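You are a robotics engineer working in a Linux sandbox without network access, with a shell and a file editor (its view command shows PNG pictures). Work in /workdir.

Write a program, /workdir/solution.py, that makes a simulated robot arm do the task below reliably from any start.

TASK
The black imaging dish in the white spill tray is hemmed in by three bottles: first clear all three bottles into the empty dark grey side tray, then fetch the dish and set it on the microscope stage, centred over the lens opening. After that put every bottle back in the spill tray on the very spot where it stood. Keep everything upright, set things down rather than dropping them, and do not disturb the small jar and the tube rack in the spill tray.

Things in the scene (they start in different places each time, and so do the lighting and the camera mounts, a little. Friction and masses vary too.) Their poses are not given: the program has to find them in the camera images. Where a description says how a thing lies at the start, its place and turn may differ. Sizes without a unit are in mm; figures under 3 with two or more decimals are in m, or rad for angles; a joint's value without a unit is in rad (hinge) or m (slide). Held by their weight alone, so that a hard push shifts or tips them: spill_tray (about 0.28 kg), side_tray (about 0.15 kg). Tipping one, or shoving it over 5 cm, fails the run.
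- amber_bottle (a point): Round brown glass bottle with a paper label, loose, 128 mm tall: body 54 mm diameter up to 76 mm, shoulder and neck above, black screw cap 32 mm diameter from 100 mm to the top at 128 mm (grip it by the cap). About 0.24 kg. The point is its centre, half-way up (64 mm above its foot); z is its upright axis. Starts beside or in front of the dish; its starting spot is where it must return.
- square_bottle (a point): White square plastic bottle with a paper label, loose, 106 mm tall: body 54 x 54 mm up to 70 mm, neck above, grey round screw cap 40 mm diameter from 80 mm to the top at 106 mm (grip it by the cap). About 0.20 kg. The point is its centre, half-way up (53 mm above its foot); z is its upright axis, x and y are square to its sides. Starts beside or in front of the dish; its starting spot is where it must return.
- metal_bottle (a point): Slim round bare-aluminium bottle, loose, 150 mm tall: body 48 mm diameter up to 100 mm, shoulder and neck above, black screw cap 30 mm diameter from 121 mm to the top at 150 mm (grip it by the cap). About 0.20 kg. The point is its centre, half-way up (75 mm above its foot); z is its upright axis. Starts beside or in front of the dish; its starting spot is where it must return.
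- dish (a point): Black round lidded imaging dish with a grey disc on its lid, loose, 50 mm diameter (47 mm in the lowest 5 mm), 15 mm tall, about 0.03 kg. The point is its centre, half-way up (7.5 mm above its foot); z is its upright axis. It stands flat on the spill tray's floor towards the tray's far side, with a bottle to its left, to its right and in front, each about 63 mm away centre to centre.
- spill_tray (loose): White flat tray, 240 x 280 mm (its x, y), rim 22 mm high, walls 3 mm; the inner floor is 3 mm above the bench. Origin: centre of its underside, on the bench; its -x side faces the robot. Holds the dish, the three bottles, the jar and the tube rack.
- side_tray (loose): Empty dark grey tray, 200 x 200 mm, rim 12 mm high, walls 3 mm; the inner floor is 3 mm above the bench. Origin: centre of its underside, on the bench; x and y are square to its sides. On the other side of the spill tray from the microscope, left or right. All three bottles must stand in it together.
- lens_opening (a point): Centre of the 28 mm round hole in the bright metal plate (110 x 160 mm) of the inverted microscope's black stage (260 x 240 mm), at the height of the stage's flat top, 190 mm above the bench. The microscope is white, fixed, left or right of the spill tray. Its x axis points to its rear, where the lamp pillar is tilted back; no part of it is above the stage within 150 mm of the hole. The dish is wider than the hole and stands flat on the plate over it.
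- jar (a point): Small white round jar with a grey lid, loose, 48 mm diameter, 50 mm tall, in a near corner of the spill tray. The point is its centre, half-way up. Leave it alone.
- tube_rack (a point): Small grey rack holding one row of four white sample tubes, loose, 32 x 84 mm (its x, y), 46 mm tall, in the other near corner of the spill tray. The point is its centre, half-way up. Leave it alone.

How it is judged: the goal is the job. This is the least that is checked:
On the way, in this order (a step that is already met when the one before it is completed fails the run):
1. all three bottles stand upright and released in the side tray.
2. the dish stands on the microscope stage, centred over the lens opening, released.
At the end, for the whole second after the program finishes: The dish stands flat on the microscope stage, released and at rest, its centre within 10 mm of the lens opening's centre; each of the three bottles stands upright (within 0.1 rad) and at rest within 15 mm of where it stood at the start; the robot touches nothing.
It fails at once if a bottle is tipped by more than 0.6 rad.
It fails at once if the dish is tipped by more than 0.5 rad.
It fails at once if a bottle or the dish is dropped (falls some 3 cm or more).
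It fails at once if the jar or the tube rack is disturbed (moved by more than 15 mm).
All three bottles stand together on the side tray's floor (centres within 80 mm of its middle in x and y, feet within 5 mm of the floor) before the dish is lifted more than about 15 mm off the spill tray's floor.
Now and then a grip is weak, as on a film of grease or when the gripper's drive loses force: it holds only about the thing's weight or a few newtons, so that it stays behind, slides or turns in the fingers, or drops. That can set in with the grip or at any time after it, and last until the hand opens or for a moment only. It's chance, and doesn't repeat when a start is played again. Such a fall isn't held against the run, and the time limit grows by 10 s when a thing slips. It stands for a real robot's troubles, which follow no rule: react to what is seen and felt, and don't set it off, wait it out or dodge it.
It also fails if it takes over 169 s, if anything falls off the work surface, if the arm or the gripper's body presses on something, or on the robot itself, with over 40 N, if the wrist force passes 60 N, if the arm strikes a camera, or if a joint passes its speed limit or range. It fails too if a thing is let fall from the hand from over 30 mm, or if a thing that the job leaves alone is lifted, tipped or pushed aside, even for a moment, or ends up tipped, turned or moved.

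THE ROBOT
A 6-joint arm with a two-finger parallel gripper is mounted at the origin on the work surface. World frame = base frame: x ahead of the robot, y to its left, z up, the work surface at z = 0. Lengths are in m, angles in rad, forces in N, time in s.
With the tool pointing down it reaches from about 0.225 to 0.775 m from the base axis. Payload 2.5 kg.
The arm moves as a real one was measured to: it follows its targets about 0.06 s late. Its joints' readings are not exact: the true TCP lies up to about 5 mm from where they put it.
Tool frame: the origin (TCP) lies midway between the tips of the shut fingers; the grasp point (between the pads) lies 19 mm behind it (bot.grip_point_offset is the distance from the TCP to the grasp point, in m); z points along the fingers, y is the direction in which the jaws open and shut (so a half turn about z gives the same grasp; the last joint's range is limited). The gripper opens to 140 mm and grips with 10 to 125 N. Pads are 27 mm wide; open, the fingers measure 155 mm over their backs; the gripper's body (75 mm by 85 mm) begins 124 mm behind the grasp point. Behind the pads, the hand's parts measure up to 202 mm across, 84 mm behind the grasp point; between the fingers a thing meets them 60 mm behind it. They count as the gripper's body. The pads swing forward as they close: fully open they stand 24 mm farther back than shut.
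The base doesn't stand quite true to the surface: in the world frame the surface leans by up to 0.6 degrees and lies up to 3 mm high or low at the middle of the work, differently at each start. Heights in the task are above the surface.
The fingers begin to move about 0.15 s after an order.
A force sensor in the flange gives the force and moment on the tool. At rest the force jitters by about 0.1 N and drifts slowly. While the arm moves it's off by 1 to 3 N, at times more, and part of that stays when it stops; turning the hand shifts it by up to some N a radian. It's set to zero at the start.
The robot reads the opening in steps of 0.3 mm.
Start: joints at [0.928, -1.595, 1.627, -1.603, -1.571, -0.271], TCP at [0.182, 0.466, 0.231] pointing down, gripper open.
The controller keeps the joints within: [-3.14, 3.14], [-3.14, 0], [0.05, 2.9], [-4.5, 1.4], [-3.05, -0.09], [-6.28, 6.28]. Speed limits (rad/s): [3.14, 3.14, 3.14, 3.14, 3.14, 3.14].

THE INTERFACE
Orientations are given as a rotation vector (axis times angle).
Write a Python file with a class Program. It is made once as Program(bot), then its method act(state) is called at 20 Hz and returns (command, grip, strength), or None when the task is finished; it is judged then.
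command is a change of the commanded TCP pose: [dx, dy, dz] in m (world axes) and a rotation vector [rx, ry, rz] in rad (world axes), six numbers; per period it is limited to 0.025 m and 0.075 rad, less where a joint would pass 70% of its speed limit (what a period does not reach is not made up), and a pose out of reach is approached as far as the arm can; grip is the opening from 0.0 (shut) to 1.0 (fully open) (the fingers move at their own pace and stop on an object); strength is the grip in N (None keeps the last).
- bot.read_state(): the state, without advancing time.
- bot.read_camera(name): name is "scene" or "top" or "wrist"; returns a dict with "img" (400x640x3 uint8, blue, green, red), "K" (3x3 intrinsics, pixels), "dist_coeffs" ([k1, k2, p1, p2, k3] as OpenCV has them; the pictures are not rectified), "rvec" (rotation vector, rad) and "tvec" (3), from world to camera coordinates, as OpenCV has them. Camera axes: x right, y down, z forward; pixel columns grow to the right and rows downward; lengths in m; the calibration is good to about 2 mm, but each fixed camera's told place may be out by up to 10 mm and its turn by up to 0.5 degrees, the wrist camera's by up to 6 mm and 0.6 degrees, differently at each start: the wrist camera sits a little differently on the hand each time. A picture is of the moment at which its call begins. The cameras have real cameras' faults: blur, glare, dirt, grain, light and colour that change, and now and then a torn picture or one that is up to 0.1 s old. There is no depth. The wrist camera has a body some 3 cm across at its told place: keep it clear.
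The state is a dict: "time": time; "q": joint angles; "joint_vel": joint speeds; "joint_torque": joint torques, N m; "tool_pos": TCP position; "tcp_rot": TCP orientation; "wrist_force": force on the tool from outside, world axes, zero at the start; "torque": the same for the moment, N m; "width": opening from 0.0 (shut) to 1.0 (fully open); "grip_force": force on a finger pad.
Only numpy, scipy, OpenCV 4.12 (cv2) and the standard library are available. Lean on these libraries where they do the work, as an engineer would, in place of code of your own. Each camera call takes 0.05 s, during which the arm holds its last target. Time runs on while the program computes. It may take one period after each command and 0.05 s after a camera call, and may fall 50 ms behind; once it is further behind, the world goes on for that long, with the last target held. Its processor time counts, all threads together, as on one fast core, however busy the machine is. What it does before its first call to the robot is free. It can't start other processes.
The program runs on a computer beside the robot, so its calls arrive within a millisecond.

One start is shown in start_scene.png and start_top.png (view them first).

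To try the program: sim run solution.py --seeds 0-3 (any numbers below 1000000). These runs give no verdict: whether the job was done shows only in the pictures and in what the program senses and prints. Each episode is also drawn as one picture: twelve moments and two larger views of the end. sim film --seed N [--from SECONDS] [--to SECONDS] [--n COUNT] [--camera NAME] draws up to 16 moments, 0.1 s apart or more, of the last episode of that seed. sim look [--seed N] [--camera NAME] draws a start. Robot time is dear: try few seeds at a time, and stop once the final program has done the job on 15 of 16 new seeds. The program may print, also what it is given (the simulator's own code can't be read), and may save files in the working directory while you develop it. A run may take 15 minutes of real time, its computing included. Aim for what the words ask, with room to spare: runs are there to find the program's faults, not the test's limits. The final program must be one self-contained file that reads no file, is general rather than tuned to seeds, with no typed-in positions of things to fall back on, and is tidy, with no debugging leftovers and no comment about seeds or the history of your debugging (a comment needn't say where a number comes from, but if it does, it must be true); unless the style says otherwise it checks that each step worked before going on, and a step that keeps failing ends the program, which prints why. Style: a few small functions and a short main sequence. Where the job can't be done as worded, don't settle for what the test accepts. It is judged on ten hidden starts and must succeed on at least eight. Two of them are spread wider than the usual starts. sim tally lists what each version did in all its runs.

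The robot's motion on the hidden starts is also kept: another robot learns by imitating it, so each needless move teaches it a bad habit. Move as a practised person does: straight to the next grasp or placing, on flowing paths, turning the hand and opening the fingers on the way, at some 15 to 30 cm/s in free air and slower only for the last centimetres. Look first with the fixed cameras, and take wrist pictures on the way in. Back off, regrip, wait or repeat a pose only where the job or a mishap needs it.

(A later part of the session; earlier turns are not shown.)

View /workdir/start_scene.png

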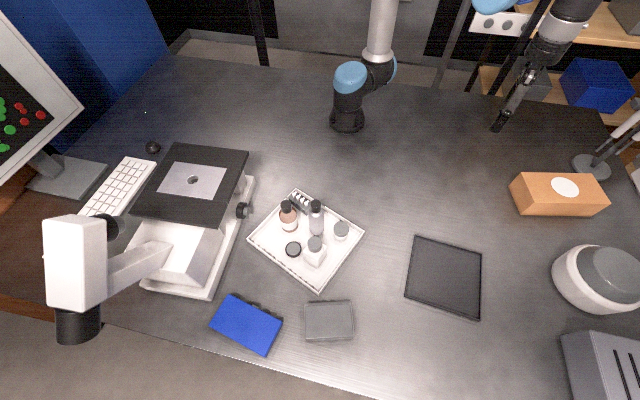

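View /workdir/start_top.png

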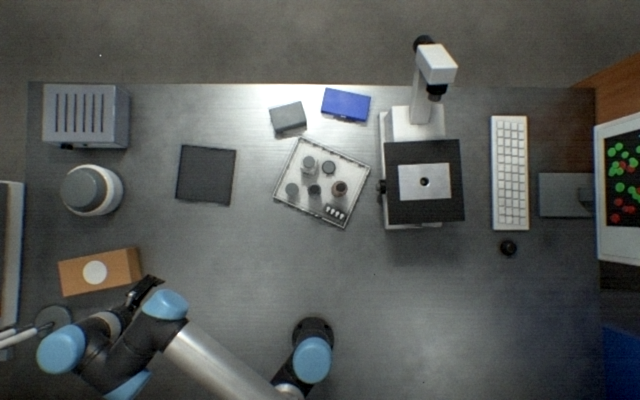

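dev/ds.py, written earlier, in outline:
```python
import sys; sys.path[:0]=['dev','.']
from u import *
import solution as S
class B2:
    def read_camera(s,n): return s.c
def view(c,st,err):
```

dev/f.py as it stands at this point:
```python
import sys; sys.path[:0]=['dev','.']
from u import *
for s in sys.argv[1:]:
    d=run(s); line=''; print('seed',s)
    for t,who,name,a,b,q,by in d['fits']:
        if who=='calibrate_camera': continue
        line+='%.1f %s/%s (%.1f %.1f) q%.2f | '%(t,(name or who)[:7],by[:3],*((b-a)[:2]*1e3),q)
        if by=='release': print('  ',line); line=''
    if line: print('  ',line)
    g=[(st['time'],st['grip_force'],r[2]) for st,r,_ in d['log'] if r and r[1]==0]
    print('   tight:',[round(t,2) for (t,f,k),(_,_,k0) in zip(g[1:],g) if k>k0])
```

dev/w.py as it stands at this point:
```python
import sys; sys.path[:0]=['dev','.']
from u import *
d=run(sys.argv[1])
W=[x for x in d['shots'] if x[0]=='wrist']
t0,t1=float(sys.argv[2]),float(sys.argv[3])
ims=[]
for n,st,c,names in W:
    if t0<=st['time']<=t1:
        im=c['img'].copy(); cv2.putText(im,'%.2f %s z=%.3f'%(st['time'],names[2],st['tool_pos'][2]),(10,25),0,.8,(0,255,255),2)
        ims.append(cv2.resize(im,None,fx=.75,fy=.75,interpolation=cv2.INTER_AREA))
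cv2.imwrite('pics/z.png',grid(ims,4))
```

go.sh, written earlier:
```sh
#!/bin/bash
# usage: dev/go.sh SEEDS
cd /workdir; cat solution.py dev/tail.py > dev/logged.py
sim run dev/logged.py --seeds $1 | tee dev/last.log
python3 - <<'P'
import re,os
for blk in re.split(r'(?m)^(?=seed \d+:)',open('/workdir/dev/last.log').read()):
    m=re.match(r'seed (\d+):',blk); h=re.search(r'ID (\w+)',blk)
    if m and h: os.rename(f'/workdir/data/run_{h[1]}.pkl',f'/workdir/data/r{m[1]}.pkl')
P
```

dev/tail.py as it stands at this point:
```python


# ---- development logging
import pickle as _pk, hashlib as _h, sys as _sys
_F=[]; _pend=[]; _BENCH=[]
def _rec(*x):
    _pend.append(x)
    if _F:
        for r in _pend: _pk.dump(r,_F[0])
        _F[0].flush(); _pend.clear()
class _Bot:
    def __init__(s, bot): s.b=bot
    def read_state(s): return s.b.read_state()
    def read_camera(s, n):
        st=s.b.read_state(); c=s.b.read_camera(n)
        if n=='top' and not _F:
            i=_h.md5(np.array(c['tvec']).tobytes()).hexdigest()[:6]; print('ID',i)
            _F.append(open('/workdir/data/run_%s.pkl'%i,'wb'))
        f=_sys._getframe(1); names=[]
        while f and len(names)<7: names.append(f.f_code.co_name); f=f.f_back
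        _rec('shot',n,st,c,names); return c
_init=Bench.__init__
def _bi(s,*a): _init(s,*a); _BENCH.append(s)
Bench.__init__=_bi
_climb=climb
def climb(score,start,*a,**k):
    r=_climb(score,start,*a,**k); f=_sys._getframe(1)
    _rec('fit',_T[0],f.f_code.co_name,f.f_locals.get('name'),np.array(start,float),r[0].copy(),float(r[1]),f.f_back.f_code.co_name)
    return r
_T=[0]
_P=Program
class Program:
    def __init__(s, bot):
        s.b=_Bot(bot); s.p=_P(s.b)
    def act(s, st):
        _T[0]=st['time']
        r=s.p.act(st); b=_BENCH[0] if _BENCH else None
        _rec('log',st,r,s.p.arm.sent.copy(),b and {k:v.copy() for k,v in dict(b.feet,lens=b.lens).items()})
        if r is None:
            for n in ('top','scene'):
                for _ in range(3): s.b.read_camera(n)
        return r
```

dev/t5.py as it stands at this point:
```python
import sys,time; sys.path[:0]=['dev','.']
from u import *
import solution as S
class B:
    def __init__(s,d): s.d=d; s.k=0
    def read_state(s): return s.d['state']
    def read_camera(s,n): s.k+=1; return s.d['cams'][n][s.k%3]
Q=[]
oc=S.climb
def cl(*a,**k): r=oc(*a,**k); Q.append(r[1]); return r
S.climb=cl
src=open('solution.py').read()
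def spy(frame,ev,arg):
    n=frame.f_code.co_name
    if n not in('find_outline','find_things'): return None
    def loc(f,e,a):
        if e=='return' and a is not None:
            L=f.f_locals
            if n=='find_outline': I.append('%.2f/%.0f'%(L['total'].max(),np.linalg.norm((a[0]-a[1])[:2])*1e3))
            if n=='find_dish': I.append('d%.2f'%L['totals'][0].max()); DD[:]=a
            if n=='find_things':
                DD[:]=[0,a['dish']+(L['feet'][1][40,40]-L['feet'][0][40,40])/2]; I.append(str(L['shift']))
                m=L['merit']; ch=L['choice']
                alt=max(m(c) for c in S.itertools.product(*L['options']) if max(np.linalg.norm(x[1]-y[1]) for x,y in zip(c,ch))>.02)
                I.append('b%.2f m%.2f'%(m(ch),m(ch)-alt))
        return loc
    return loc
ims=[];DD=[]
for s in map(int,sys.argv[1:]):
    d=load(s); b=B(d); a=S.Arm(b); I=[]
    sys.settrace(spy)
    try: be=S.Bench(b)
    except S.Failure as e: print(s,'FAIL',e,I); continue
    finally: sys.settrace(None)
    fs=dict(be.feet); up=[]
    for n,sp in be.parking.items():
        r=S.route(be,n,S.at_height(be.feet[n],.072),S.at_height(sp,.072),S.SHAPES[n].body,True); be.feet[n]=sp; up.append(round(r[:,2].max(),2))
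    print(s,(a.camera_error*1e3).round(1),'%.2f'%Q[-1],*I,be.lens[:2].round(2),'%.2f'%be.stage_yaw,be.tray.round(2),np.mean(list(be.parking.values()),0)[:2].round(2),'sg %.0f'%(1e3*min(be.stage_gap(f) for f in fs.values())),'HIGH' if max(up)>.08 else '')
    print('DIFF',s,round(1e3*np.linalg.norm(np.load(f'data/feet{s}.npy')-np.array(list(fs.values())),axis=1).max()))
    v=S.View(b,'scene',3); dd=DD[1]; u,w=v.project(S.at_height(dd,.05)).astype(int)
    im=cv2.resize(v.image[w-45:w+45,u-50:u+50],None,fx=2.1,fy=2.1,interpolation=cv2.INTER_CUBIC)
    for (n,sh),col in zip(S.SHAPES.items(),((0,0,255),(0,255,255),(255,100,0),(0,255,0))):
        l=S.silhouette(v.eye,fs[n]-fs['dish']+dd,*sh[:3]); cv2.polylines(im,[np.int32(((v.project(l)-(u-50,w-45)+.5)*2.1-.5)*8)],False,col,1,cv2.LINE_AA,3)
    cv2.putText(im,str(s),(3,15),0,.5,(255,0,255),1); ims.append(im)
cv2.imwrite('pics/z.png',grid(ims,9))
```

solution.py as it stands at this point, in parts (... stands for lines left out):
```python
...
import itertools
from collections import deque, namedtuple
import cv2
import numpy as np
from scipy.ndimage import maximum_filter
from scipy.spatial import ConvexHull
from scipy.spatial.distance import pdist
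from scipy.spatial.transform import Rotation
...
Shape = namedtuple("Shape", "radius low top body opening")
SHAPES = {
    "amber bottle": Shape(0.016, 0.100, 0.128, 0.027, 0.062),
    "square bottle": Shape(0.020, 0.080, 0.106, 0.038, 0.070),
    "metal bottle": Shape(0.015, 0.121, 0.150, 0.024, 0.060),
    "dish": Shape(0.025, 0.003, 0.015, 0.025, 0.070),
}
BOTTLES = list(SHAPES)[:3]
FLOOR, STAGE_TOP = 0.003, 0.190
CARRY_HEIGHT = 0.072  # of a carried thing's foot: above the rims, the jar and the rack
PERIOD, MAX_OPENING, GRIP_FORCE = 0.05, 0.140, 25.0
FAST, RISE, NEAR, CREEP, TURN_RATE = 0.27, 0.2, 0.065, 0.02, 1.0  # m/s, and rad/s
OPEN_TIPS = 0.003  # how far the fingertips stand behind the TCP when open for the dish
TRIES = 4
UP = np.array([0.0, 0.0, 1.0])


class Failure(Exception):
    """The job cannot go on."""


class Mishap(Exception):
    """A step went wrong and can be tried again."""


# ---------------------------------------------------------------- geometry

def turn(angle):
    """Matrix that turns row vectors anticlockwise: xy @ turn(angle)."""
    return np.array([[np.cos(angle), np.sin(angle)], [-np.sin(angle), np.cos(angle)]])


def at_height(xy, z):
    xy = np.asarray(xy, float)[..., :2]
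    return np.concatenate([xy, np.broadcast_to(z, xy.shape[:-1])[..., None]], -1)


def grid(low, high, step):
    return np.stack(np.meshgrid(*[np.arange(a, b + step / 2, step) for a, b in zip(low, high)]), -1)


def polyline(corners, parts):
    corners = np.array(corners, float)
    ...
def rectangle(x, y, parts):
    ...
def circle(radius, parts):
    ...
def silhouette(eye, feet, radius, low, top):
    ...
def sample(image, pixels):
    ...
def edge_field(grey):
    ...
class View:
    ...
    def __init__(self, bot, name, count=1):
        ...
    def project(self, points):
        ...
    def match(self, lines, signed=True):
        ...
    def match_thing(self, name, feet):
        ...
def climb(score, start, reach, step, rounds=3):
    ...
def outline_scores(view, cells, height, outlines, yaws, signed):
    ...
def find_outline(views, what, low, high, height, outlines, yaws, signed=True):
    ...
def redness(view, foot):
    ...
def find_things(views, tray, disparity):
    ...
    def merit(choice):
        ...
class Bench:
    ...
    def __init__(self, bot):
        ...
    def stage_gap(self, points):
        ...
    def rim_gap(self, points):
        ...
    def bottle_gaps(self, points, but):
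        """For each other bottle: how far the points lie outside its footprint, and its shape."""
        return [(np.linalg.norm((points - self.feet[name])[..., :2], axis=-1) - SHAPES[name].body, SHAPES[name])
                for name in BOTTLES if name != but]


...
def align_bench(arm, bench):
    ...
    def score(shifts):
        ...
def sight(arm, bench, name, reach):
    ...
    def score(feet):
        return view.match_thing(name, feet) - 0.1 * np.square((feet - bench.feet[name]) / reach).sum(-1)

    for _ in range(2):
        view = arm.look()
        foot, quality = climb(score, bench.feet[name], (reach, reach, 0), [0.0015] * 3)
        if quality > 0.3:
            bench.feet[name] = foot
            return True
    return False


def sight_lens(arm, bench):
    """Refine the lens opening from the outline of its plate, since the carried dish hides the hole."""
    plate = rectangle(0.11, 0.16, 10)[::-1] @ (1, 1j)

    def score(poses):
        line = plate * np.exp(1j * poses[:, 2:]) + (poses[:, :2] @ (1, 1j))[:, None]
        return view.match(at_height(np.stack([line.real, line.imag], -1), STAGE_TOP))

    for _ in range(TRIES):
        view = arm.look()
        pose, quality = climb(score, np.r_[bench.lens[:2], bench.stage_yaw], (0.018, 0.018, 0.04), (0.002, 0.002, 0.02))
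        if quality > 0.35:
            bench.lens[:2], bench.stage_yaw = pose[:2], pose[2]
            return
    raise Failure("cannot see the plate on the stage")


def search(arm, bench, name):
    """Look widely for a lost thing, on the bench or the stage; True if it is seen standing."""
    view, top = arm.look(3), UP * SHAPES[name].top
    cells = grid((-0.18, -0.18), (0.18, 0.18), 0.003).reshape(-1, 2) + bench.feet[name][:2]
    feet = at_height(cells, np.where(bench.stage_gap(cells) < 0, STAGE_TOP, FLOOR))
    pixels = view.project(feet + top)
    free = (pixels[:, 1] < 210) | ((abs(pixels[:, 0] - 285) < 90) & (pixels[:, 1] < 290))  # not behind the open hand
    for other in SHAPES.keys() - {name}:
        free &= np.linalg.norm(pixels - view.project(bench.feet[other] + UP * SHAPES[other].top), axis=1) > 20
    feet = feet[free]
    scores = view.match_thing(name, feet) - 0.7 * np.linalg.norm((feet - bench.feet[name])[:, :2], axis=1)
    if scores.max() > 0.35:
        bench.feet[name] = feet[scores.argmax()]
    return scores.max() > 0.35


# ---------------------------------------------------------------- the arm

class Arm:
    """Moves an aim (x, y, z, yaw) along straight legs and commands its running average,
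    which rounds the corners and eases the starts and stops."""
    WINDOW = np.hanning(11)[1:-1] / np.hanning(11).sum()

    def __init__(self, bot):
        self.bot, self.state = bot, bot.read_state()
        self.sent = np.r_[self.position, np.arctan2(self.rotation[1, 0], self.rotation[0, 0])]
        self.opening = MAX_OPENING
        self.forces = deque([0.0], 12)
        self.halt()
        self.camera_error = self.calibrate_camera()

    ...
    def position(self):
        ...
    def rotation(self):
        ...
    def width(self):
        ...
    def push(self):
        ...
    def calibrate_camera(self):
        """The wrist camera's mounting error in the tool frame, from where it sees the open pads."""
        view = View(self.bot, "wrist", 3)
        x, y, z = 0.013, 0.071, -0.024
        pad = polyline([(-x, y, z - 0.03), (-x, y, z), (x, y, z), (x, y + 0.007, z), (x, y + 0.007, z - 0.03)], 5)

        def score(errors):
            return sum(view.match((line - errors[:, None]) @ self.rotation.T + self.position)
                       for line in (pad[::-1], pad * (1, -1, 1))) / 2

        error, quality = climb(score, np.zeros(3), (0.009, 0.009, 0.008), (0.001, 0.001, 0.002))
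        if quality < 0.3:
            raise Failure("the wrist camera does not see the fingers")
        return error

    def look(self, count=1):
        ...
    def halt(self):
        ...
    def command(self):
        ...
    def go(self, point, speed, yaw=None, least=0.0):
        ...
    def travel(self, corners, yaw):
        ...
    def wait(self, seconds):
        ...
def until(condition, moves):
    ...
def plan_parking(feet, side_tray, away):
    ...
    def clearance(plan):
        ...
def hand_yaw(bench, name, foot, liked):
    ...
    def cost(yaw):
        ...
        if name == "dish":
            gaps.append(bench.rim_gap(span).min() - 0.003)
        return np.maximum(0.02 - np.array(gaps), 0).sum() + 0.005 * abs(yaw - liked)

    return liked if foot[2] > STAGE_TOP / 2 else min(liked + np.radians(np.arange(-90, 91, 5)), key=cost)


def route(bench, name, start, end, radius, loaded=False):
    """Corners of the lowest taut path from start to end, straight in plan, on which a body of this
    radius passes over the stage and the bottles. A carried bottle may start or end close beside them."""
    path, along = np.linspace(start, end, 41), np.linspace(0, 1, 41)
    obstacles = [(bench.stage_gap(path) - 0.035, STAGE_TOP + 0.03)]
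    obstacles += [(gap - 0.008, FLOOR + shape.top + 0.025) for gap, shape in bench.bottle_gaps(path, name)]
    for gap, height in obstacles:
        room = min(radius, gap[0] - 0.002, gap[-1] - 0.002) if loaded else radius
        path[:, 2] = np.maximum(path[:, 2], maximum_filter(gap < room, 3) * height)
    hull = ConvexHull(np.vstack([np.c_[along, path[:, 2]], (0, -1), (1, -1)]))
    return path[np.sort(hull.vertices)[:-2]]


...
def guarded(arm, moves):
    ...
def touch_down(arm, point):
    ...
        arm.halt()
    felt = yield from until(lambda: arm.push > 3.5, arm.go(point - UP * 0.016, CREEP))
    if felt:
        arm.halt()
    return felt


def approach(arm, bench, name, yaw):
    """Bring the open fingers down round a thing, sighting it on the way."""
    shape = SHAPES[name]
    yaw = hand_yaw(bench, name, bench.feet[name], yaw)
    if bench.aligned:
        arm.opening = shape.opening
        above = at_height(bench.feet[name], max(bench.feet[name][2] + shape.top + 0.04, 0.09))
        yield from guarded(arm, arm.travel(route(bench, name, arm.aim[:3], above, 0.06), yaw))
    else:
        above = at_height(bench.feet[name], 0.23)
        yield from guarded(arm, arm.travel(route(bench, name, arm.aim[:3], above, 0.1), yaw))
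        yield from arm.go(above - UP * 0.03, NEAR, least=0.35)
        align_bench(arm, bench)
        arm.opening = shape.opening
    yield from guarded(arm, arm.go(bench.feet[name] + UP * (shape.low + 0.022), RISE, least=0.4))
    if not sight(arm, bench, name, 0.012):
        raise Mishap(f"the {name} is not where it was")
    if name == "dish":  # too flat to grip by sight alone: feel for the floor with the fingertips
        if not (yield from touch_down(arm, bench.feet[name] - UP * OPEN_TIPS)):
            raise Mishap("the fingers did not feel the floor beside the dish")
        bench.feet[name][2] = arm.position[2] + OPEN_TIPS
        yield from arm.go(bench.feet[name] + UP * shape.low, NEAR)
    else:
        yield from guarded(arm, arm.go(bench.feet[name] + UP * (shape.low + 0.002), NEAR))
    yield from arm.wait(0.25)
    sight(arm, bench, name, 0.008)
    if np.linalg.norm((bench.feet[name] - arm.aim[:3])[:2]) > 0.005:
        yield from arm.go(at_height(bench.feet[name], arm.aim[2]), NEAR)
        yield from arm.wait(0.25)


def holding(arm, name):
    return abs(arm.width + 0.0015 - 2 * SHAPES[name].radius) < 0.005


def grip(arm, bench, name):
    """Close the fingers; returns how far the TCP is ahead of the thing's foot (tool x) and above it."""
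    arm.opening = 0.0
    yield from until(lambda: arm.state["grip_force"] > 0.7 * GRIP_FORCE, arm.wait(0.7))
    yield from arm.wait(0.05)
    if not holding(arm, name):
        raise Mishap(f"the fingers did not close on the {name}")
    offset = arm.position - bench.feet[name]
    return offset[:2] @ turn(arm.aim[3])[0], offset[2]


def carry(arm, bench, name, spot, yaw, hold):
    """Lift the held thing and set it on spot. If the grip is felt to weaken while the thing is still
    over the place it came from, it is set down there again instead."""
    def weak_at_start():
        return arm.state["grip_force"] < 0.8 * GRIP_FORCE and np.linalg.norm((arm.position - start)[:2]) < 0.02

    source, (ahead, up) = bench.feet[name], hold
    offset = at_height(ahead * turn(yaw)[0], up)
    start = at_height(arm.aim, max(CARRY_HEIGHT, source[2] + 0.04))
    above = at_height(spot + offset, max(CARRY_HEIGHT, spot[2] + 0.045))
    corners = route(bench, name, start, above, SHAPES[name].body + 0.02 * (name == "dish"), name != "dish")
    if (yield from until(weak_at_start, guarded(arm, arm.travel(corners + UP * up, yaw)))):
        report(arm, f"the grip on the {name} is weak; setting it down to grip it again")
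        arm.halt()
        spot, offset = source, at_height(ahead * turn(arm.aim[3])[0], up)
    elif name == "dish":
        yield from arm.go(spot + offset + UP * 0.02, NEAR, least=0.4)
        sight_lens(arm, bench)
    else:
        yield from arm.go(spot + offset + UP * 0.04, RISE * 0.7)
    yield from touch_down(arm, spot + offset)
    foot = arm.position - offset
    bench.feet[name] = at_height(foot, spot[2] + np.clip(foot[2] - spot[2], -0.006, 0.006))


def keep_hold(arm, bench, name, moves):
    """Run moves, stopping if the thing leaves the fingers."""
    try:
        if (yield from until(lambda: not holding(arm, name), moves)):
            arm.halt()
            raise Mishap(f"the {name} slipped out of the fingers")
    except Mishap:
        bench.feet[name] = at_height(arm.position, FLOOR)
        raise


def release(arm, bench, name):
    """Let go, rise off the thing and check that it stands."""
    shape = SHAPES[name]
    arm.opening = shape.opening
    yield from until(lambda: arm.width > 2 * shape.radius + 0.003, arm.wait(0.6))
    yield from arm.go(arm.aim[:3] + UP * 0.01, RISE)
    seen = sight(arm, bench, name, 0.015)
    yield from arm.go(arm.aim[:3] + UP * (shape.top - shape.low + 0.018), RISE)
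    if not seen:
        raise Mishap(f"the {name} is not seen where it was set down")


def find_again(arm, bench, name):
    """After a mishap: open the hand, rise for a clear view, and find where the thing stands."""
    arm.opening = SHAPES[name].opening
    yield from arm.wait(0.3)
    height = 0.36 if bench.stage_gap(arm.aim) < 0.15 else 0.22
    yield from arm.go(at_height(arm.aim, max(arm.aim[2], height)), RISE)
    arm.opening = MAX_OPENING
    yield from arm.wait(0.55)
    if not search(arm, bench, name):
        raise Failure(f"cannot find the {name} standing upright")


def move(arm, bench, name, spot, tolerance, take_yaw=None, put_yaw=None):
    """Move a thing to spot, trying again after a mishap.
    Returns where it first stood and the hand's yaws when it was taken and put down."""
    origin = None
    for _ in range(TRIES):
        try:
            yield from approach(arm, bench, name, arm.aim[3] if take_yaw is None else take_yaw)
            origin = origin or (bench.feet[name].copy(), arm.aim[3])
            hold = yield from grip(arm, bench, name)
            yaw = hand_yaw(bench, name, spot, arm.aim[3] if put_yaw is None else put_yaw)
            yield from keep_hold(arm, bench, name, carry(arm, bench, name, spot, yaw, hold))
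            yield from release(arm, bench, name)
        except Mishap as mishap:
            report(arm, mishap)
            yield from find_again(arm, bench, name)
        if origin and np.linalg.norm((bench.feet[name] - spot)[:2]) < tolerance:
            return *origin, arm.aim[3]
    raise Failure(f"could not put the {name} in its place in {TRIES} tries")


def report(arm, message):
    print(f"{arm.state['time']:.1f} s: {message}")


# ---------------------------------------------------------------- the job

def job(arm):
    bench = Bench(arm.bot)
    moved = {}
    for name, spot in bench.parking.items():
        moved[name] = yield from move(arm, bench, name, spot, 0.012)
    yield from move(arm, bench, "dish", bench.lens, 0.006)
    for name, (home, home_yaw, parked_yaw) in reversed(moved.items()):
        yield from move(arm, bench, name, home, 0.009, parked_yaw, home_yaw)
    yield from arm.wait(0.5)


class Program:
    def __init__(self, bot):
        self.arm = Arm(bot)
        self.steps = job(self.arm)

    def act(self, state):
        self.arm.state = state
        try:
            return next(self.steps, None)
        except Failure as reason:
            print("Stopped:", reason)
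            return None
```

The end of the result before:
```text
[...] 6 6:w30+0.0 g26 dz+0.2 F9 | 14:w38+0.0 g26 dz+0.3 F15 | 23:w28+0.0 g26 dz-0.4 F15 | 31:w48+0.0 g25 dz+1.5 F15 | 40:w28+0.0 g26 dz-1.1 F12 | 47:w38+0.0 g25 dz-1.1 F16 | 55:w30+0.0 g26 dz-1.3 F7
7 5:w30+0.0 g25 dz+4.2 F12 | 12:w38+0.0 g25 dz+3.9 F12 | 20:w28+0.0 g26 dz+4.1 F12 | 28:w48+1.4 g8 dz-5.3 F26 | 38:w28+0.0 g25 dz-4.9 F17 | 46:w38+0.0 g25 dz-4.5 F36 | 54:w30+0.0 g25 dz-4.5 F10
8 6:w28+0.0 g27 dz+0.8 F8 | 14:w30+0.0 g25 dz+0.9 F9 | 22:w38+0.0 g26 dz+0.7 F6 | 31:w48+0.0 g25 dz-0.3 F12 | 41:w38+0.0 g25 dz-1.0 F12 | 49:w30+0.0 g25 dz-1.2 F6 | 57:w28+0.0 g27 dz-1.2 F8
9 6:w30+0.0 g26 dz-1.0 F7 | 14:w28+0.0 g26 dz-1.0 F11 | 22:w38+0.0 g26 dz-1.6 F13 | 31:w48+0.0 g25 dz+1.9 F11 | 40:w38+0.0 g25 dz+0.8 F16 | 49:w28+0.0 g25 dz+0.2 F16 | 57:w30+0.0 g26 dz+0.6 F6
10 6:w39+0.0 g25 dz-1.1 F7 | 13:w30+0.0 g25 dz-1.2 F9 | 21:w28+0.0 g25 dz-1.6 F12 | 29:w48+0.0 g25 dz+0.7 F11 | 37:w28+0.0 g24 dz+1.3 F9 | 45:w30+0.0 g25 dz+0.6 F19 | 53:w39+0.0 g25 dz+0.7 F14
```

```bash
cd /workdir; cat > dev/t13.py <<'E'
from ds import *
truth={2:(-.7,-1.5),3:(.4,1.4),4:(-1.6,-.1),5:(2.6,4.2),6:(2.6,2.4),7:(-.3,1.5),8:(0,2.4),9:(1.4,-.1),10:(3.9,2.2)}
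E={}
for s,tr in truth.items():
    d=run(s); err=[f[4] for f in d['fits'] if f[1]=='calibrate_camera'][0]
    f=[f for f in d['fits'] if f[1]=='sight_lens'][-1]
    _,st,c,_=min((x for x in d['shots'] if x[0]=='wrist'),key=lambda x:abs(x[1]['time']-f[0])); v=view(c,st,err)
    unit=S.rectangle(2,2,10)[::-1]
    def sc(p):
        xy=unit*((.055,.08)+p[:,3:4])[:,None]; l=(xy@(1,1j))*np.exp(1j*p[:,2:3])+(p[:,:2]@(1,1j))[:,None]
        return v.match(S.at_height(np.stack([l.real,l.imag],-1),.19+p[:,4:5]))
    Rt=R.from_rotvec(st['tcp_rot']).as_matrix()[:2,:2]; o=[]
    for tag,g,z in(('plain',0,0),('grow',.002,0),('z',0,.008)):
        p,q=S.climb(sc,np.r_[f[4],0,0],(.004,.004,.02,g,z),(.001,.001,.01,.001,.002))
        e=(np.array(tr)+(p[:2]-f[4][:2])*1e3)@Rt; E.setdefault(tag,[]).append(e); o.append('%s %s g%.1f z%.1f q%.2f'%(tag,e.round(1),p[3]*1e3,p[4]*1e3,q))
    print(s,*o,'v %.2f'%np.abs(st['joint_vel']).max(),(err*1e3).round(1),sep=' | ')
for k,e in E.items(): print(k,np.mean(e,0),np.std(e,0))
E
python3 dev/t13.py
```

```text
2 | plain [-1.3 -0.5] g0.0 z0.0 q0.70 | grow [-1.1 -0.3] g1.8 z0.0 q0.76 | z [0.3 0.4] g0.0 z9.9 q0.76 | v 0.13 | [ 5.6 -0.8 -2.4]
3 | plain [ 1.3 -1. ] g0.0 z0.0 q0.66 | grow [ 1.2 -1.4] g-1.4 z0.0 q0.69 | z [-0.2 -1.6] g0.0 z-6.0 q0.70 | v 0.14 | [ 1.2 -0.4  2.5]
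4 | plain [-0.6 -1.1] g0.0 z0.0 q0.73 | grow [-0.3 -2.3] g2.0 z0.0 q0.80 | z [ 1.8 -1.6] g0.0 z9.1 q0.80 | v 0.14 | [-1.2 -0.8 -5.2]
5 | plain [4.5 2.1] g0.0 z0.0 q0.74 | grow [4.2 2.1] g-0.6 z0.0 q0.74 | z [3.7 1.6] g0.0 z-2.8 q0.74 | v 0.14 | [-3.8 -1.9 -2.9]
6 | plain [2.6 2.6] g0.0 z0.0 q0.71 | grow [-0.5 -0.2] g1.9 z0.0 q0.79 | z [1.8 0.3] g0.0 z7.7 q0.80 | v 0.15 | [ 1.2 -2.2  3.7]
7 | plain [1.4 0. ] g0.0 z0.0 q0.78 | grow [ 0.1 -0.7] g1.4 z0.0 q0.79 | z [1.5 0.6] g0.0 z1.8 q0.78 | v 0.14 | [1.2 1.  0.7]
8 | plain [ 2.3 -0. ] g0.0 z0.0 q0.66 | grow [-2.1  2. ] g3.1 z0.0 q0.75 | z [0.6 1.8] g0.0 z10.2 q0.75 | v 0.14 | [1.8 1.6 0.3]
9 | plain [1.7 1.4] g0.0 z0.0 q0.69 | grow [-0.2  2.1] g0.8 z0.0 q0.70 | z [1.  2.5] g0.0 z4.0 q0.71 | v 0.14 | [ 0.4 -3.   0. ]
10 | plain [1.8 4.2] g0.0 z0.0 q0.71 | grow [1.8 4.2] g0.0 z0.0 q0.71 | z [0.9 3. ] g0.0 z4.9 q0.72 | v 0.14 | [ 3.6  3.8 -3.2]
plain [1.5118 0.8649] [1.5933 1.7118]
grow [0.3571 0.6012] [1.7439 1.9742]
z [1.2666 0.786 ] [1.0729 1.5286]
```

```bash
cd /workdir; python3 - <<'E'
s=open('solution.py').read()
a=s.index('def sight_lens');b=s.index('def search')
s=s[:a]+'''def sight_lens(arm, bench):
    """Refine the lens opening from the outline of its plate, since the carried dish hides the hole."""
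    plate = rectangle(0.11, 0.16, 10)[::-1] @ (1, 1j)

    def score(poses):
        x, y, z, yaw = poses.T[..., None]
        line = plate * np.exp(1j * yaw) + x + 1j * y
        return view.match(at_height(np.stack([line.real, line.imag], -1), z))

    for _ in range(TRIES):
        view = arm.look()
        pose, quality = climb(score, np.r_[bench.lens, bench.stage_yaw],
                              (0.018, 0.018, 0.005, 0.04), (0.002, 0.002, 0.005, 0.02))
        if quality > 0.4:
            bench.lens[:2], bench.stage_yaw = pose[:2], pose[3]
            return
    raise Failure("cannot see the plate on the stage")


'''+s[b:]
s=s.replace("CARRY_HEIGHT = 0.072  # of a carried thing's foot: above the rims, the jar and the rack","CARRY_HEIGHT = 0.082  # of a carried foot: clears the jar even if the cap has slid to the fingertips")
s=s.replace("TRIES = 4","TRIES = 5")
s=s.replace('''class Mishap(Exception):
    """A step went wrong and can be tried again."""
''','''class Mishap(Exception):
    """A step went wrong and can be tried again, once the thing has been found."""


class LeftBehind(Mishap):
    """The thing slipped out of the fingers over the place where it stood."""
''')
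a=s.index('def approach');b=s.index('# ---------------------------------------------------------------- the job')
s=s[:a]+'''def approach(arm, bench, name, yaw):
    """Bring the open fingers down over a thing, sighting it on the way."""
    shape, foot = SHAPES[name], bench.feet[name]
    yaw = hand_yaw(bench, name, foot, yaw)
    if bench.aligned:
        arm.opening = shape.opening
        above = at_height(foot, max(foot[2] + shape.top + 0.04, 0.09))
        yield from guarded(arm, arm.travel(route(bench, name, arm.aim[:3], above, 0.06), yaw))
    else:  # the first time, come in higher and with the fingers wide apart, to see the whole tray
        above = at_height(foot, 0.23)
        yield from guarded(arm, arm.travel(route(bench, name, arm.aim[:3], above, 0.1), yaw))
        yield from arm.go(above - UP * 0.03, NEAR, least=0.35)
        align_bench(arm, bench)
        arm.opening = shape.opening
    yield from guarded(arm, arm.go(foot + UP * (shape.low + 0.022), RISE, least=0.4))
    if not sight(arm, bench, name, 0.012):
        raise Mishap(f"the {name} is not where it was")
    if name == "dish":  # too flat to grip by sight alone: feel for the floor with the fingertips
        if not (yield from touch_down(arm, foot - UP * OPEN_TIPS)):
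            raise Mishap("the fingers did not feel the floor beside the dish")
        foot[2] = arm.position[2] + OPEN_TIPS


def holding(arm, name):
    return abs(arm.width - 2 * SHAPES[name].radius) < 0.006


def grip(arm, bench, name):
    """Settle round a thing and close; returns how far the TCP is ahead of its foot (tool x) and above it."""
    foot = bench.feet[name]
    level = foot + UP * (0.002 if name == "dish" else SHAPES[name].low + 0.002)
    moves = arm.go(level, NEAR)
    yield from moves if level[2] > arm.aim[2] else guarded(arm, moves)
    yield from arm.wait(0.25)
    sight(arm, bench, name, 0.008)
    if plan_distance(foot, arm.aim) > 0.005:
        yield from arm.go(at_height(foot, level[2]), NEAR)
        yield from arm.wait(0.25)
    arm.opening = 0.0
    yield from until(lambda: arm.state["grip_force"] > 0.7 * GRIP_FORCE, arm.wait(0.7))
    yield from arm.wait(0.05)
    if not holding(arm, name):
        raise Mishap(f"the fingers did not close on the {name}")
    return (arm.position - foot)[:2] @ turn(arm.aim[3])[0], arm.position[2] - foot[2]


def let_go(arm, name):
    arm.opening = SHAPES[name].opening
    yield from until(lambda: arm.width > 2 * SHAPES[name].radius + 0.003, arm.wait(0.6))


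def carry(arm, bench, name, spot, yaw, hold, wary):
    """Lift the held thing and set it on spot. If wary, and the grip is felt to weaken while the thing is
    still over the place it came from, it is set down there again. Returns whether it reached spot."""
    def weak():
        return wary and arm.state["grip_force"] < 0.8 * GRIP_FORCE and plan_distance(arm.position, foot) < 0.02

    foot, (ahead, up) = bench.feet[name], hold
    offset = at_height(ahead * turn(yaw)[0], up)
    start = at_height(arm.aim, max(CARRY_HEIGHT, foot[2] + 0.04))
    above = at_height(spot + offset, max(CARRY_HEIGHT, spot[2] + 0.05))
    if name == "dish":  # the fingers stand out beside it
        corners = route(bench, name, start, above, 0.045)
    else:
        corners = route(bench, name, start, above, SHAPES[name].body, snug=True)
    turned_back = yield from until(weak, arm.travel(corners + UP * up, yaw))
    if turned_back:
        report(arm, f"the grip on the {name} is weak; setting it down to grip it afresh")
        arm.halt()
        spot, offset = foot, at_height(ahead * turn(arm.aim[3])[0], up)
    elif name == "dish":
        yield from arm.go(spot + offset + UP * 0.018, NEAR, least=0.55)
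        sight_lens(arm, bench)
    else:
        yield from arm.go(spot + offset + UP * 0.04, RISE * 0.7)
    yield from touch_down(arm, spot + offset)
    if not turned_back:  # a larger change in height than the surface can have means that it slid in the fingers
        felt = arm.position - offset
        foot[:] = at_height(felt, np.clip(felt[2], spot[2] - 0.006, spot[2] + 0.006))
    return not turned_back


def keep_hold(arm, bench, name, moves):
    """Run moves and pass on their result, but stop if the thing leaves the fingers."""
    while holding(arm, name):
        try:
            yield next(moves)
        except StopIteration as end:
            return end.value
    arm.halt()
    if plan_distance(arm.position, bench.feet[name]) < 0.012:
        raise LeftBehind(f"the {name} stayed behind")
    bench.feet[name][:2] = arm.position[:2]
    raise Mishap(f"the {name} slipped out of the fingers")


def withdraw(arm, bench, name):
    """Rise off a released thing and check that it stands."""
    yield from arm.go(arm.aim[:3] + UP * 0.01, RISE)
    seen = sight(arm, bench, name, 0.015)
    yield from arm.go(arm.aim[:3] + UP * (SHAPES[name].top - SHAPES[name].low + 0.018), RISE)
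    if not seen:
        raise Mishap(f"the {name} is not seen where it was set down")


def find_again(arm, bench, name):
    """Rise for a clear view, and find where a lost thing stands."""
    height = 0.36 if name == "dish" and bench.stage_gap(arm.aim) < 0.1 else 0.22
    yield from arm.go(at_height(arm.aim, max(arm.aim[2], height)), RISE)
    yield from arm.wait(0.1)
    arm.opening = MAX_OPENING
    yield from arm.wait(0.55)
    if not search(arm, bench, name):
        raise Failure(f"cannot find the {name} standing upright")


def move(arm, bench, name, spot, tolerance, take_yaw=None, put_yaw=None):
    """Move a thing to within tolerance of spot, trying again after a mishap.
    Returns where it first stood, and the hand's yaws when it was taken and when it was put down."""
    origin = None
    for _ in range(TRIES):
        try:
            yield from approach(arm, bench, name, arm.aim[3] if take_yaw is None else take_yaw)
            for wary in (True, True, False):
                hold = yield from grip(arm, bench, name)
                origin = origin or (bench.feet[name].copy(), arm.aim[3])
                yaw = hand_yaw(bench, name, spot, arm.aim[3] if put_yaw is None else put_yaw)
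                arrived = yield from keep_hold(arm, bench, name, carry(arm, bench, name, spot, yaw, hold, wary))
                yield from let_go(arm, name)
                if arrived:
                    break
            yield from withdraw(arm, bench, name)
        except Mishap as mishap:
            report(arm, mishap)
            yield from let_go(arm, name)
            if not isinstance(mishap, LeftBehind):
                yield from find_again(arm, bench, name)
        error = plan_distance(bench.feet[name], spot)
        if origin and error < tolerance:
            report(arm, f"the {name} is seen {error * 1000:.0f} mm from its spot")
            return *origin, arm.aim[3]
    raise Failure(f"could not put the {name} in its place in {TRIES} tries")


def report(arm, message):
    print(f"{arm.state['time']:5.1f} s: {message}")


'''+s[b:]
s=s.replace("            bench.feet[name] = foot\n            return True","            bench.feet[name][:] = foot\n            return True")
s=s.replace("        bench.feet[name] = feet[scores.argmax()]","        bench.feet[name][:] = feet[scores.argmax()]")
s=s.replace("radius, loaded=False","radius, snug=False").replace("if loaded else","if snug else").replace("A carried bottle may start or end close beside them.","If snug, it may start or end close beside them.")
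s=s.replace('''def grid(low''','''def plan_distance(a, b):
    return np.linalg.norm(a[..., :2] - b[..., :2], axis=-1)


def grid(low''')
s=s.replace("np.linalg.norm((points - self.feet[name])[..., :2], axis=-1)","plan_distance(points, self.feet[name])").replace("np.linalg.norm((feet - bench.feet[name])[:, :2], axis=1)","plan_distance(feet, bench.feet[name])")
s=s.replace('''            print("Stopped:", reason)''','''            report(self.arm, f"stopped: {reason}")''')
# the camera calibration belongs to the job, so that its failure is reported like any other
s=s.replace("        self.camera_error = self.calibrate_camera()\n","        self.camera_error = np.zeros(3)\n")
s=s.replace('''"""The wrist camera's mounting error in the tool frame, from where it sees the open pads."""''','''"""Find the wrist camera's mounting error, in the tool frame, from where it sees the open pads."""''')
s=s.replace("        error, quality = climb(score, np.zeros(3)","        self.camera_error, quality = climb(score, np.zeros(3)").replace("the fingers\")\n        return error\n","the fingers\")\n")
s=s.replace("    bench = Bench(arm.bot)\n","    arm.calibrate_camera()\n    bench = Bench(arm.bot)\n")
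open('solution.py','w').write(s)
t=open('dev/tail.py').read()
t=t.replace("""        if r is None:
""","""        if r is None:
            s.k=getattr(s,'k',0)+1
            if s.k<=36: return (np.array([0,0,.012,0,0,0]) if s.k<=10 else np.array([-.008,0,.008,0,0,0])*(s.k<=32),s.p.arm.opening/.14,25)
""")
open('dev/tail.py','w').write(t)
E
sed -i 's/a=S.Arm(b); I=\[\]/a=S.Arm(b); a.calibrate_camera(); I=[]/' dev/t5.py
cat > dev/inject.py <<'E'

# ---- fault injection for testing the recovery paths (development only)
import os as _os
_PL=Program
class Program(_PL):
    n=0; was=False; t0=None; done=None; mode=None
    def act(s, st):
        r=_PL.act(s,st)
        if r is None: return r
        if s.done is None: s.done={}
        g=r[1]==0
        if g and not s.was: s.n+=1; s.p0=st['tool_pos'].copy()
        s.was=g
        if g and st['grip_force']>10: s.w=st['width']
        d=st['tool_pos']-s.p0 if g else np.zeros(3); lat=np.hypot(d[0],d[1])
        for key,(n,cond,dur) in PLAN.items():
            if s.n==n and key not in s.done and g and cond(lat,d[2],st): s.done[key]=st['time']; print('inject',key,round(st['time'],2))
            if key in s.done and st['time']<s.done[key]+dur and g: return r[0],s.w+.02,r[2]
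        return r
E
cat dev/inject.py > dev/i1.py; cat >> dev/i1.py <<'E'
PLAN={'lift':(1,lambda l,z,st:st['grip_force']>10,.5),'mid':(3,lambda l,z,st:l>.13,.25),'mid2':(7,lambda l,z,st:l>.1,.25)}
E
dev/go.sh 11-12 dev/i1.py
```

```text
seed 11: ran (35.68 s, 0.58 s of it while the program computed)
  peaks (forces smoothed over 0.04 s; joint_speed as a share of its limit): {'wrist_N': 9.49, 'joint_speed': 0.25}
  printed:
    ID 55a812
    inject lift 5.68
      5.9 s: the grip on the amber bottle is weak; setting it down to grip it afresh
     11.2 s: the amber bottle is seen 1 mm from its spot
    inject mid 15.48
     15.9 s: the square bottle slipped out of the fingers
     18.4 s: the square bottle is not where it was
     22.5 s: the fingers did not close on the square bottle
     26.5 s: the fingers did not close on the square bottle
     30.4 s: the fingers did not close on the square bottle
     32.1 s: stopped: could not put the square bottle in its place in 5 tries
seed 12: ran (64.08 s, 0.63 s of it while the program computed)
  peaks (forces smoothed over 0.04 s; joint_speed as a share of its limit): {'wrist_N': 13.6, 'joint_speed': 0.27}
  printed:
    ID d46785
    inject lift 5.28
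      5.5 s: the grip on the amber bottle is weak; setting it down to grip it afresh
     11.4 s: the amber bottle is seen 2 mm from its spot
    inject mid 15.88
     16.3 s: the square bottle slipped out of the fingers
     23.1 s: the square bottle is seen 1 mm from its spot
     31.4 s: the metal bottle is seen 1 mm from its spot
     39.0 s: the dish is seen 0 mm from its spot
    inject mid2 44.08
     44.5 s: the metal bottle slipped out of the fingers
     47.8 s: the fingers did not close on the metal bottle
     51.7 s: the fingers did not close on the metal bottle
     55.5 s: the fingers did not close on the metal bottle
     59.1 s: the fingers did not close on the metal bottle
     60.5 s: stopped: could not put the metal bottle in its place in 5 tries
seed 11 drawn, picture: /workdir/pics/film_91_11.png
seed 12 drawn, picture: /workdir/pics/film_91_12.png
2 run
```

```bash
cd /workdir; python3 dev/f.py 11 12; python3 dev/w.py 11 15 22; cp pics/z.png pics/z2.png; python3 dev/w.py 12 16 19; cp pics/z.png pics/z3.png;  python3 dev/w.py 12 44 48; python3 -c "
import cv2,numpy as np
cv2.imwrite('pics/z.png',np.vstack([cv2.imread(f'pics/{n}.png')[:600] for n in ('z2','z3','z')]))"; sim film --seed 12 --from 43.9 --to 45.4 --n 12 --camera scene
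```

View /workdir/pics/z.png

```text
seed 11
   4.3 align_b/app (7.2 -4.0) q0.63 | 4.7 amber b/app (-1.4 0.4) q0.72 | 5.3 amber b/gri (-0.4 1.7) q0.64 | 7.0 amber b/gri (0.2 -1.1) q0.63 | 10.9 amber b/wit (0.6 0.2) q0.70 | 13.3 square /app (1.7 1.3) q0.53 | 13.9 square /gri (-0.8 1.5) q0.57 | 18.4 square /app (-5.6 -8.1) q0.15 | 18.4 square /app (-0.7 -9.2) q0.15 | 20.7 square /app (0.9 8.1) q0.52 | 21.3 square /gri (2.6 4.5) q0.48 | 25.0 square /app (1.0 2.4) q0.56 | 25.7 square /gri (2.2 3.9) q0.47 | 29.0 square /app (0.6 2.0) q0.55 | 29.6 square /gri (2.4 4.3) q0.48 | 
   tight: []
seed 12
   3.9 align_b/app (-2.0 -10.0) q0.50 | 4.3 amber b/app (-0.7 1.3) q0.62 | 4.9 amber b/gri (1.1 0.0) q0.58 | 6.6 amber b/gri (-1.1 0.6) q0.62 | 11.1 amber b/wit (-1.9 -0.6) q0.63 | 13.7 square /app (3.7 1.3) q0.44 | 14.3 square /gri (-1.5 -2.8) q0.46 | 18.5 square /app (2.8 1.7) q0.69 | 19.2 square /gri (-0.8 -0.5) q0.67 | 22.8 square /wit (-0.6 -0.9) q0.58 | 25.8 metal b/app (-0.4 -1.7) q0.77 | 26.4 metal b/gri (0.6 0.9) q0.63 | 31.1 metal b/wit (0.0 -0.6) q0.66 | 33.6 dish/app (1.3 0.4) q0.79 | 34.9 dish/gri (0.9 0.7) q0.74 | 37.7 sight_l/car (0.6 0.1) q0.74 | 38.8 dish/wit (0.0 -0.2) q0.64 | 42.0 metal b/app (0.0 0.4) q0.69 | 42.6 metal b/gri (0.0 0.8) q0.68 | 46.4 metal b/app (0.9 -8.8) q0.53 | 47.0 metal b/gri (1.9 1.7) q0.61 | 49.9 metal b/app (1.1 1.3) q0.62 | 50.5 metal b/gri (2.1 4.7) q0.63 | 53.8 metal b/app (0.8 1.7) q0.59 | 54.4 metal b/gri (2.1 4.7) q0.62 | 57.6 metal b/app (0.9 2.6) q0.55 | 58.3 metal b/gri (1.9 4.0) q0.62 | 
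   tight: []
picture: /workdir/pics/part_0_12.png
```

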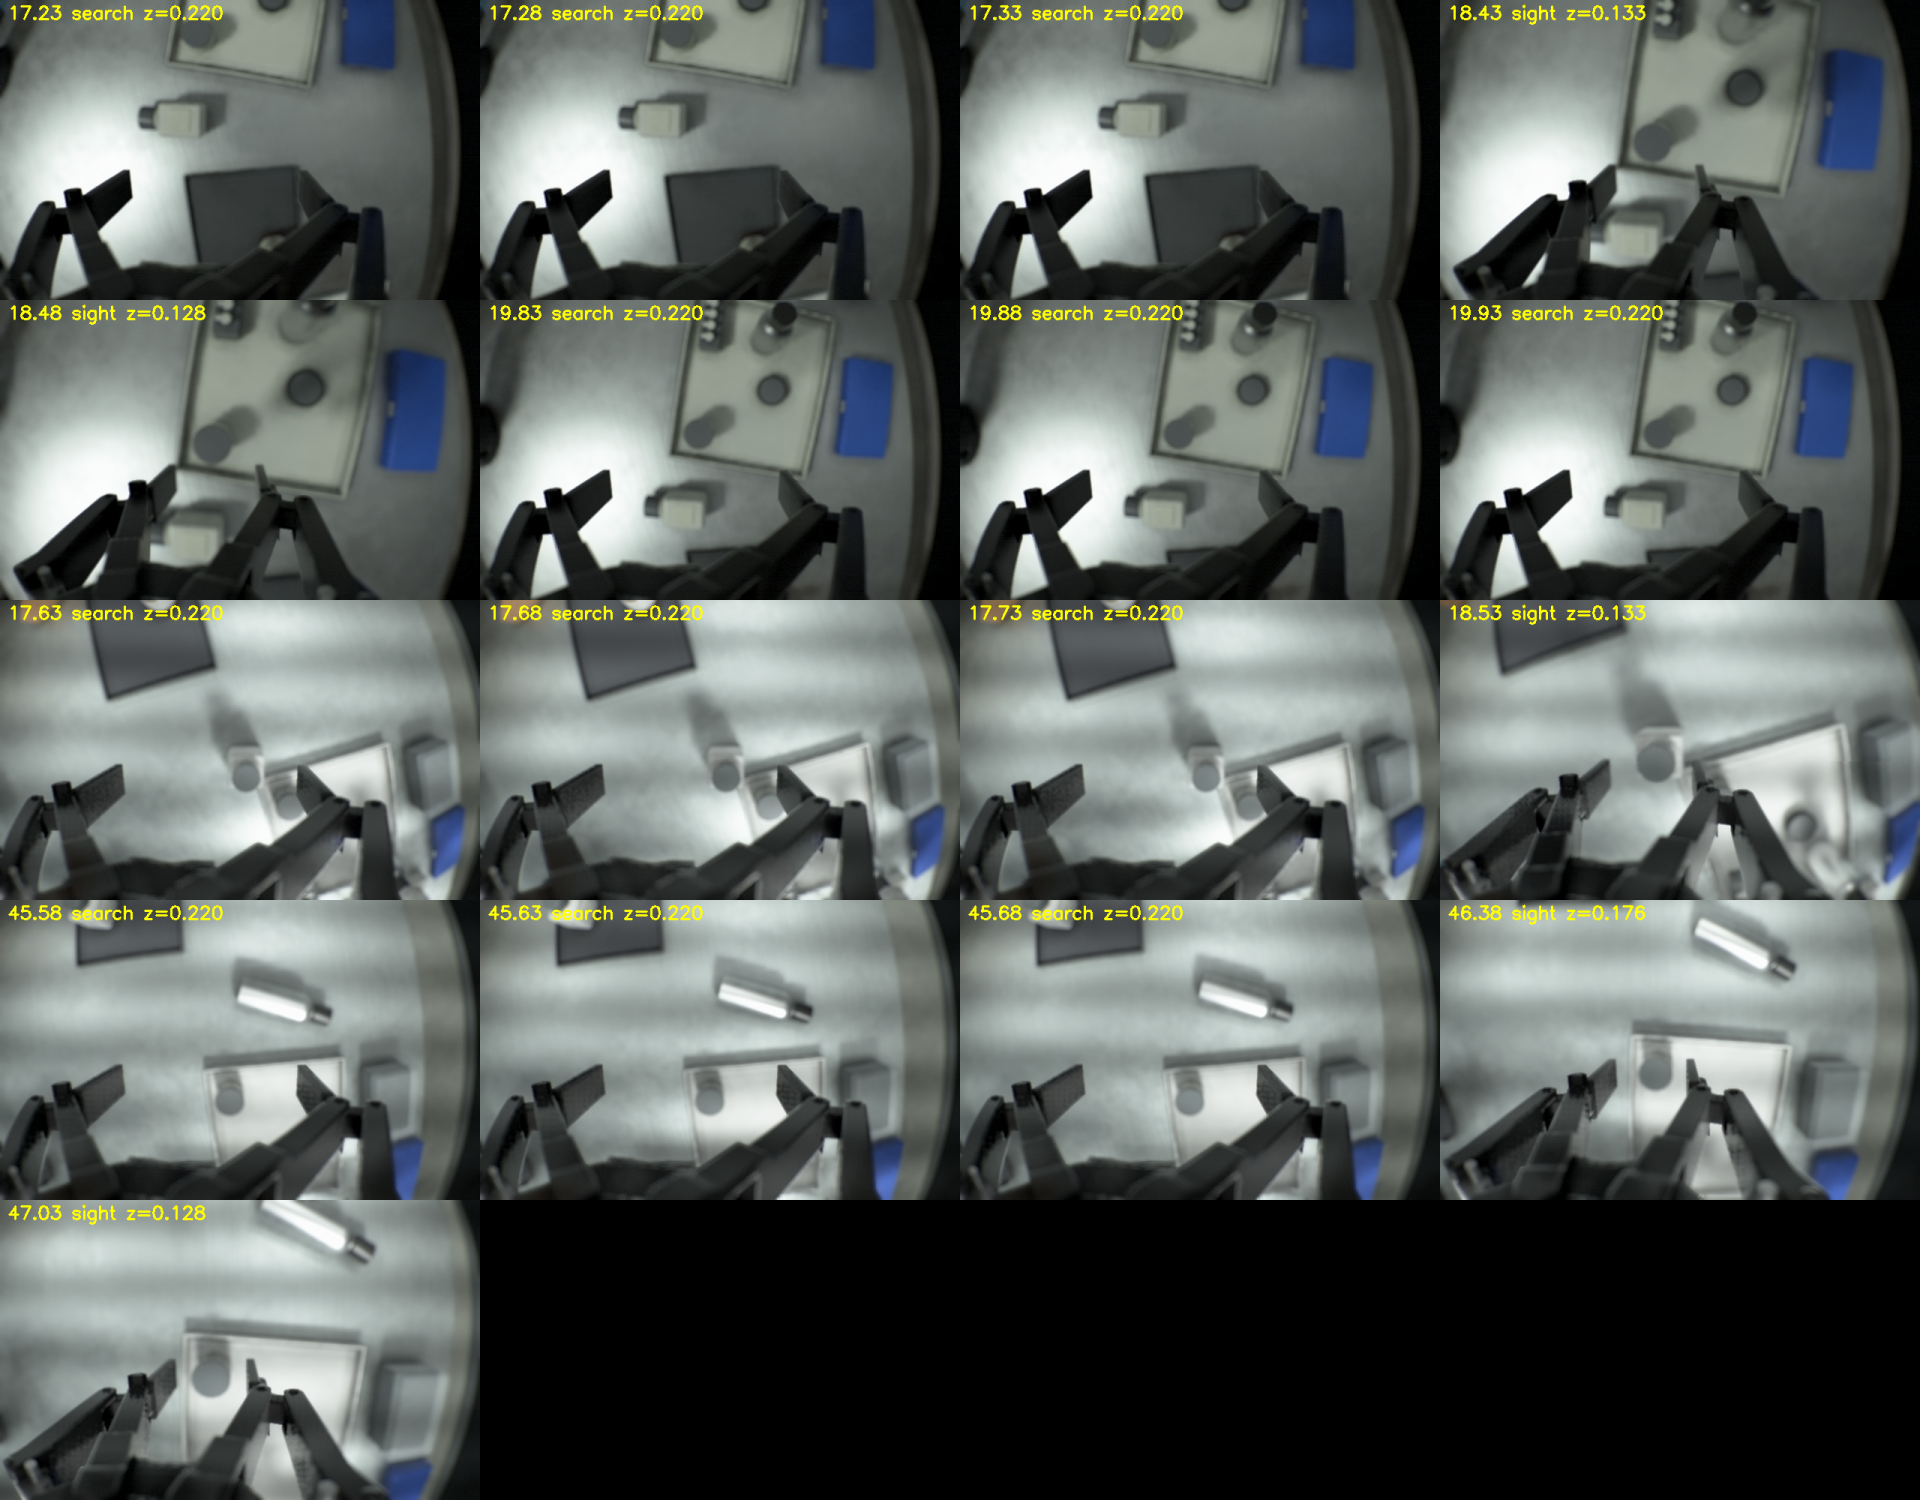

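```bash
cd /workdir; python3 - <<'E'
s=open('solution.py').read()
a=s.index('    for other in SHAPES.keys()');b=s.index('# ---------------------------------------------------------------- the arm')
s=s[:a]+'''    for other in SHAPES.keys() - {name}:
        free &= plan_distance(pixels, view.project(bench.feet[other] + UP * SHAPES[other].top)) > 20
    for corner in np.array([(-0.08, 0.092), (-0.08, -0.092)]) @ turn(bench.tray[2]) + bench.tray[:2]:
        free &= plan_distance(pixels, view.project(at_height(corner, 0.05))) > 30  # the jar's lid looks like a cap
    scores = free * view.match_thing(name, feet) - 0.7 * plan_distance(feet, bench.feet[name])
    if scores.max() > 0.4:
        bench.feet[name][:] = feet[scores.argmax()]
    return scores.max() > 0.4


'''+s[b:]
open('solution.py','w').write(s)
E
sed 's/        r=_PL.act(s,st)/        if s.done and "behind" in s.done and st["time"]<s.done["behind"]+1 and s.was: st=dict(st,grip_force=25.)\n        r=_PL.act(s,st)/' dev/inject.py > dev/i2.py; cat >> dev/i2.py <<'E'
PLAN={'behind':(1,lambda l,z,st:st['grip_force']>10,.55),'dish':(5,lambda l,z,st:l>.04 and z>.09,.25)}
E
dev/go.sh 13-14 dev/i2.py; python3 dev/ev.py 13 14
```

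```text
seed 13: ran (59.6 s, 0.7 s of it while the program computed)
  peaks (forces smoothed over 0.04 s; joint_speed as a share of its limit): {'wrist_N': 27.85, 'joint_speed': 0.22}
  printed:
    ID feaaec
    inject behind 5.35
      6.0 s: the square bottle stayed behind
     11.2 s: the square bottle is seen 2 mm from its spot
     18.1 s: the amber bottle is seen 3 mm from its spot
     23.9 s: the metal bottle is seen 0 mm from its spot
     27.5 s: the grip on the dish is weak; setting it down to grip it afresh
     29.6 s: the grip on the dish is weak; setting it down to grip it afresh
     35.4 s: the dish is seen 1 mm from its spot
     42.2 s: the metal bottle is seen 1 mm from its spot
     48.8 s: the amber bottle is seen 2 mm from its spot
     55.7 s: the square bottle is seen 0 mm from its spot
seed 14: ran (62.54 s, 0.64 s of it while the program computed)
  peaks (forces smoothed over 0.04 s; joint_speed as a share of its limit): {'wrist_N': 14.96, 'joint_speed': 0.28}
  printed:
    ID fce499
    inject behind 5.19
      5.8 s: the metal bottle stayed behind
     11.0 s: the metal bottle is seen 1 mm from its spot
     17.7 s: the amber bottle is seen 1 mm from its spot
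     24.4 s: the square bottle is seen 1 mm from its spot
    inject dish 28.54
     29.0 s: the dish slipped out of the fingers
     37.4 s: the dish is seen 4 mm from its spot
     45.5 s: the square bottle is seen 2 mm from its spot
     52.2 s: the amber bottle is seen 1 mm from its spot
     58.6 s: the metal bottle is seen 0 mm from its spot
seed 13 drawn, picture: /workdir/pics/film_93_13.png
seed 14 drawn, picture: /workdir/pics/film_93_14.png
2 run
13 t=58.0 amb 2.1 mm (q 0.79 0.78) squ 1.2 mm (q 0.57 0.56) met 1.2 mm (q 0.78 0.79) | TOP dish-plate [1.5 3.7] dish-hole [1.7 2.4] (q 0.95 0.79) | scene [4.5 4.5]
14 t=60.9 amb 1.3 mm (q 0.72 0.74) squ 0.7 mm (q 0.75 0.75) met 0.4 mm (q 0.81 0.80) | TOP dish-plate [2.6 2. ] dish-hole [ 2.2 -0. ] (q 0.94 0.47) | scene [6.8 6.4]
```

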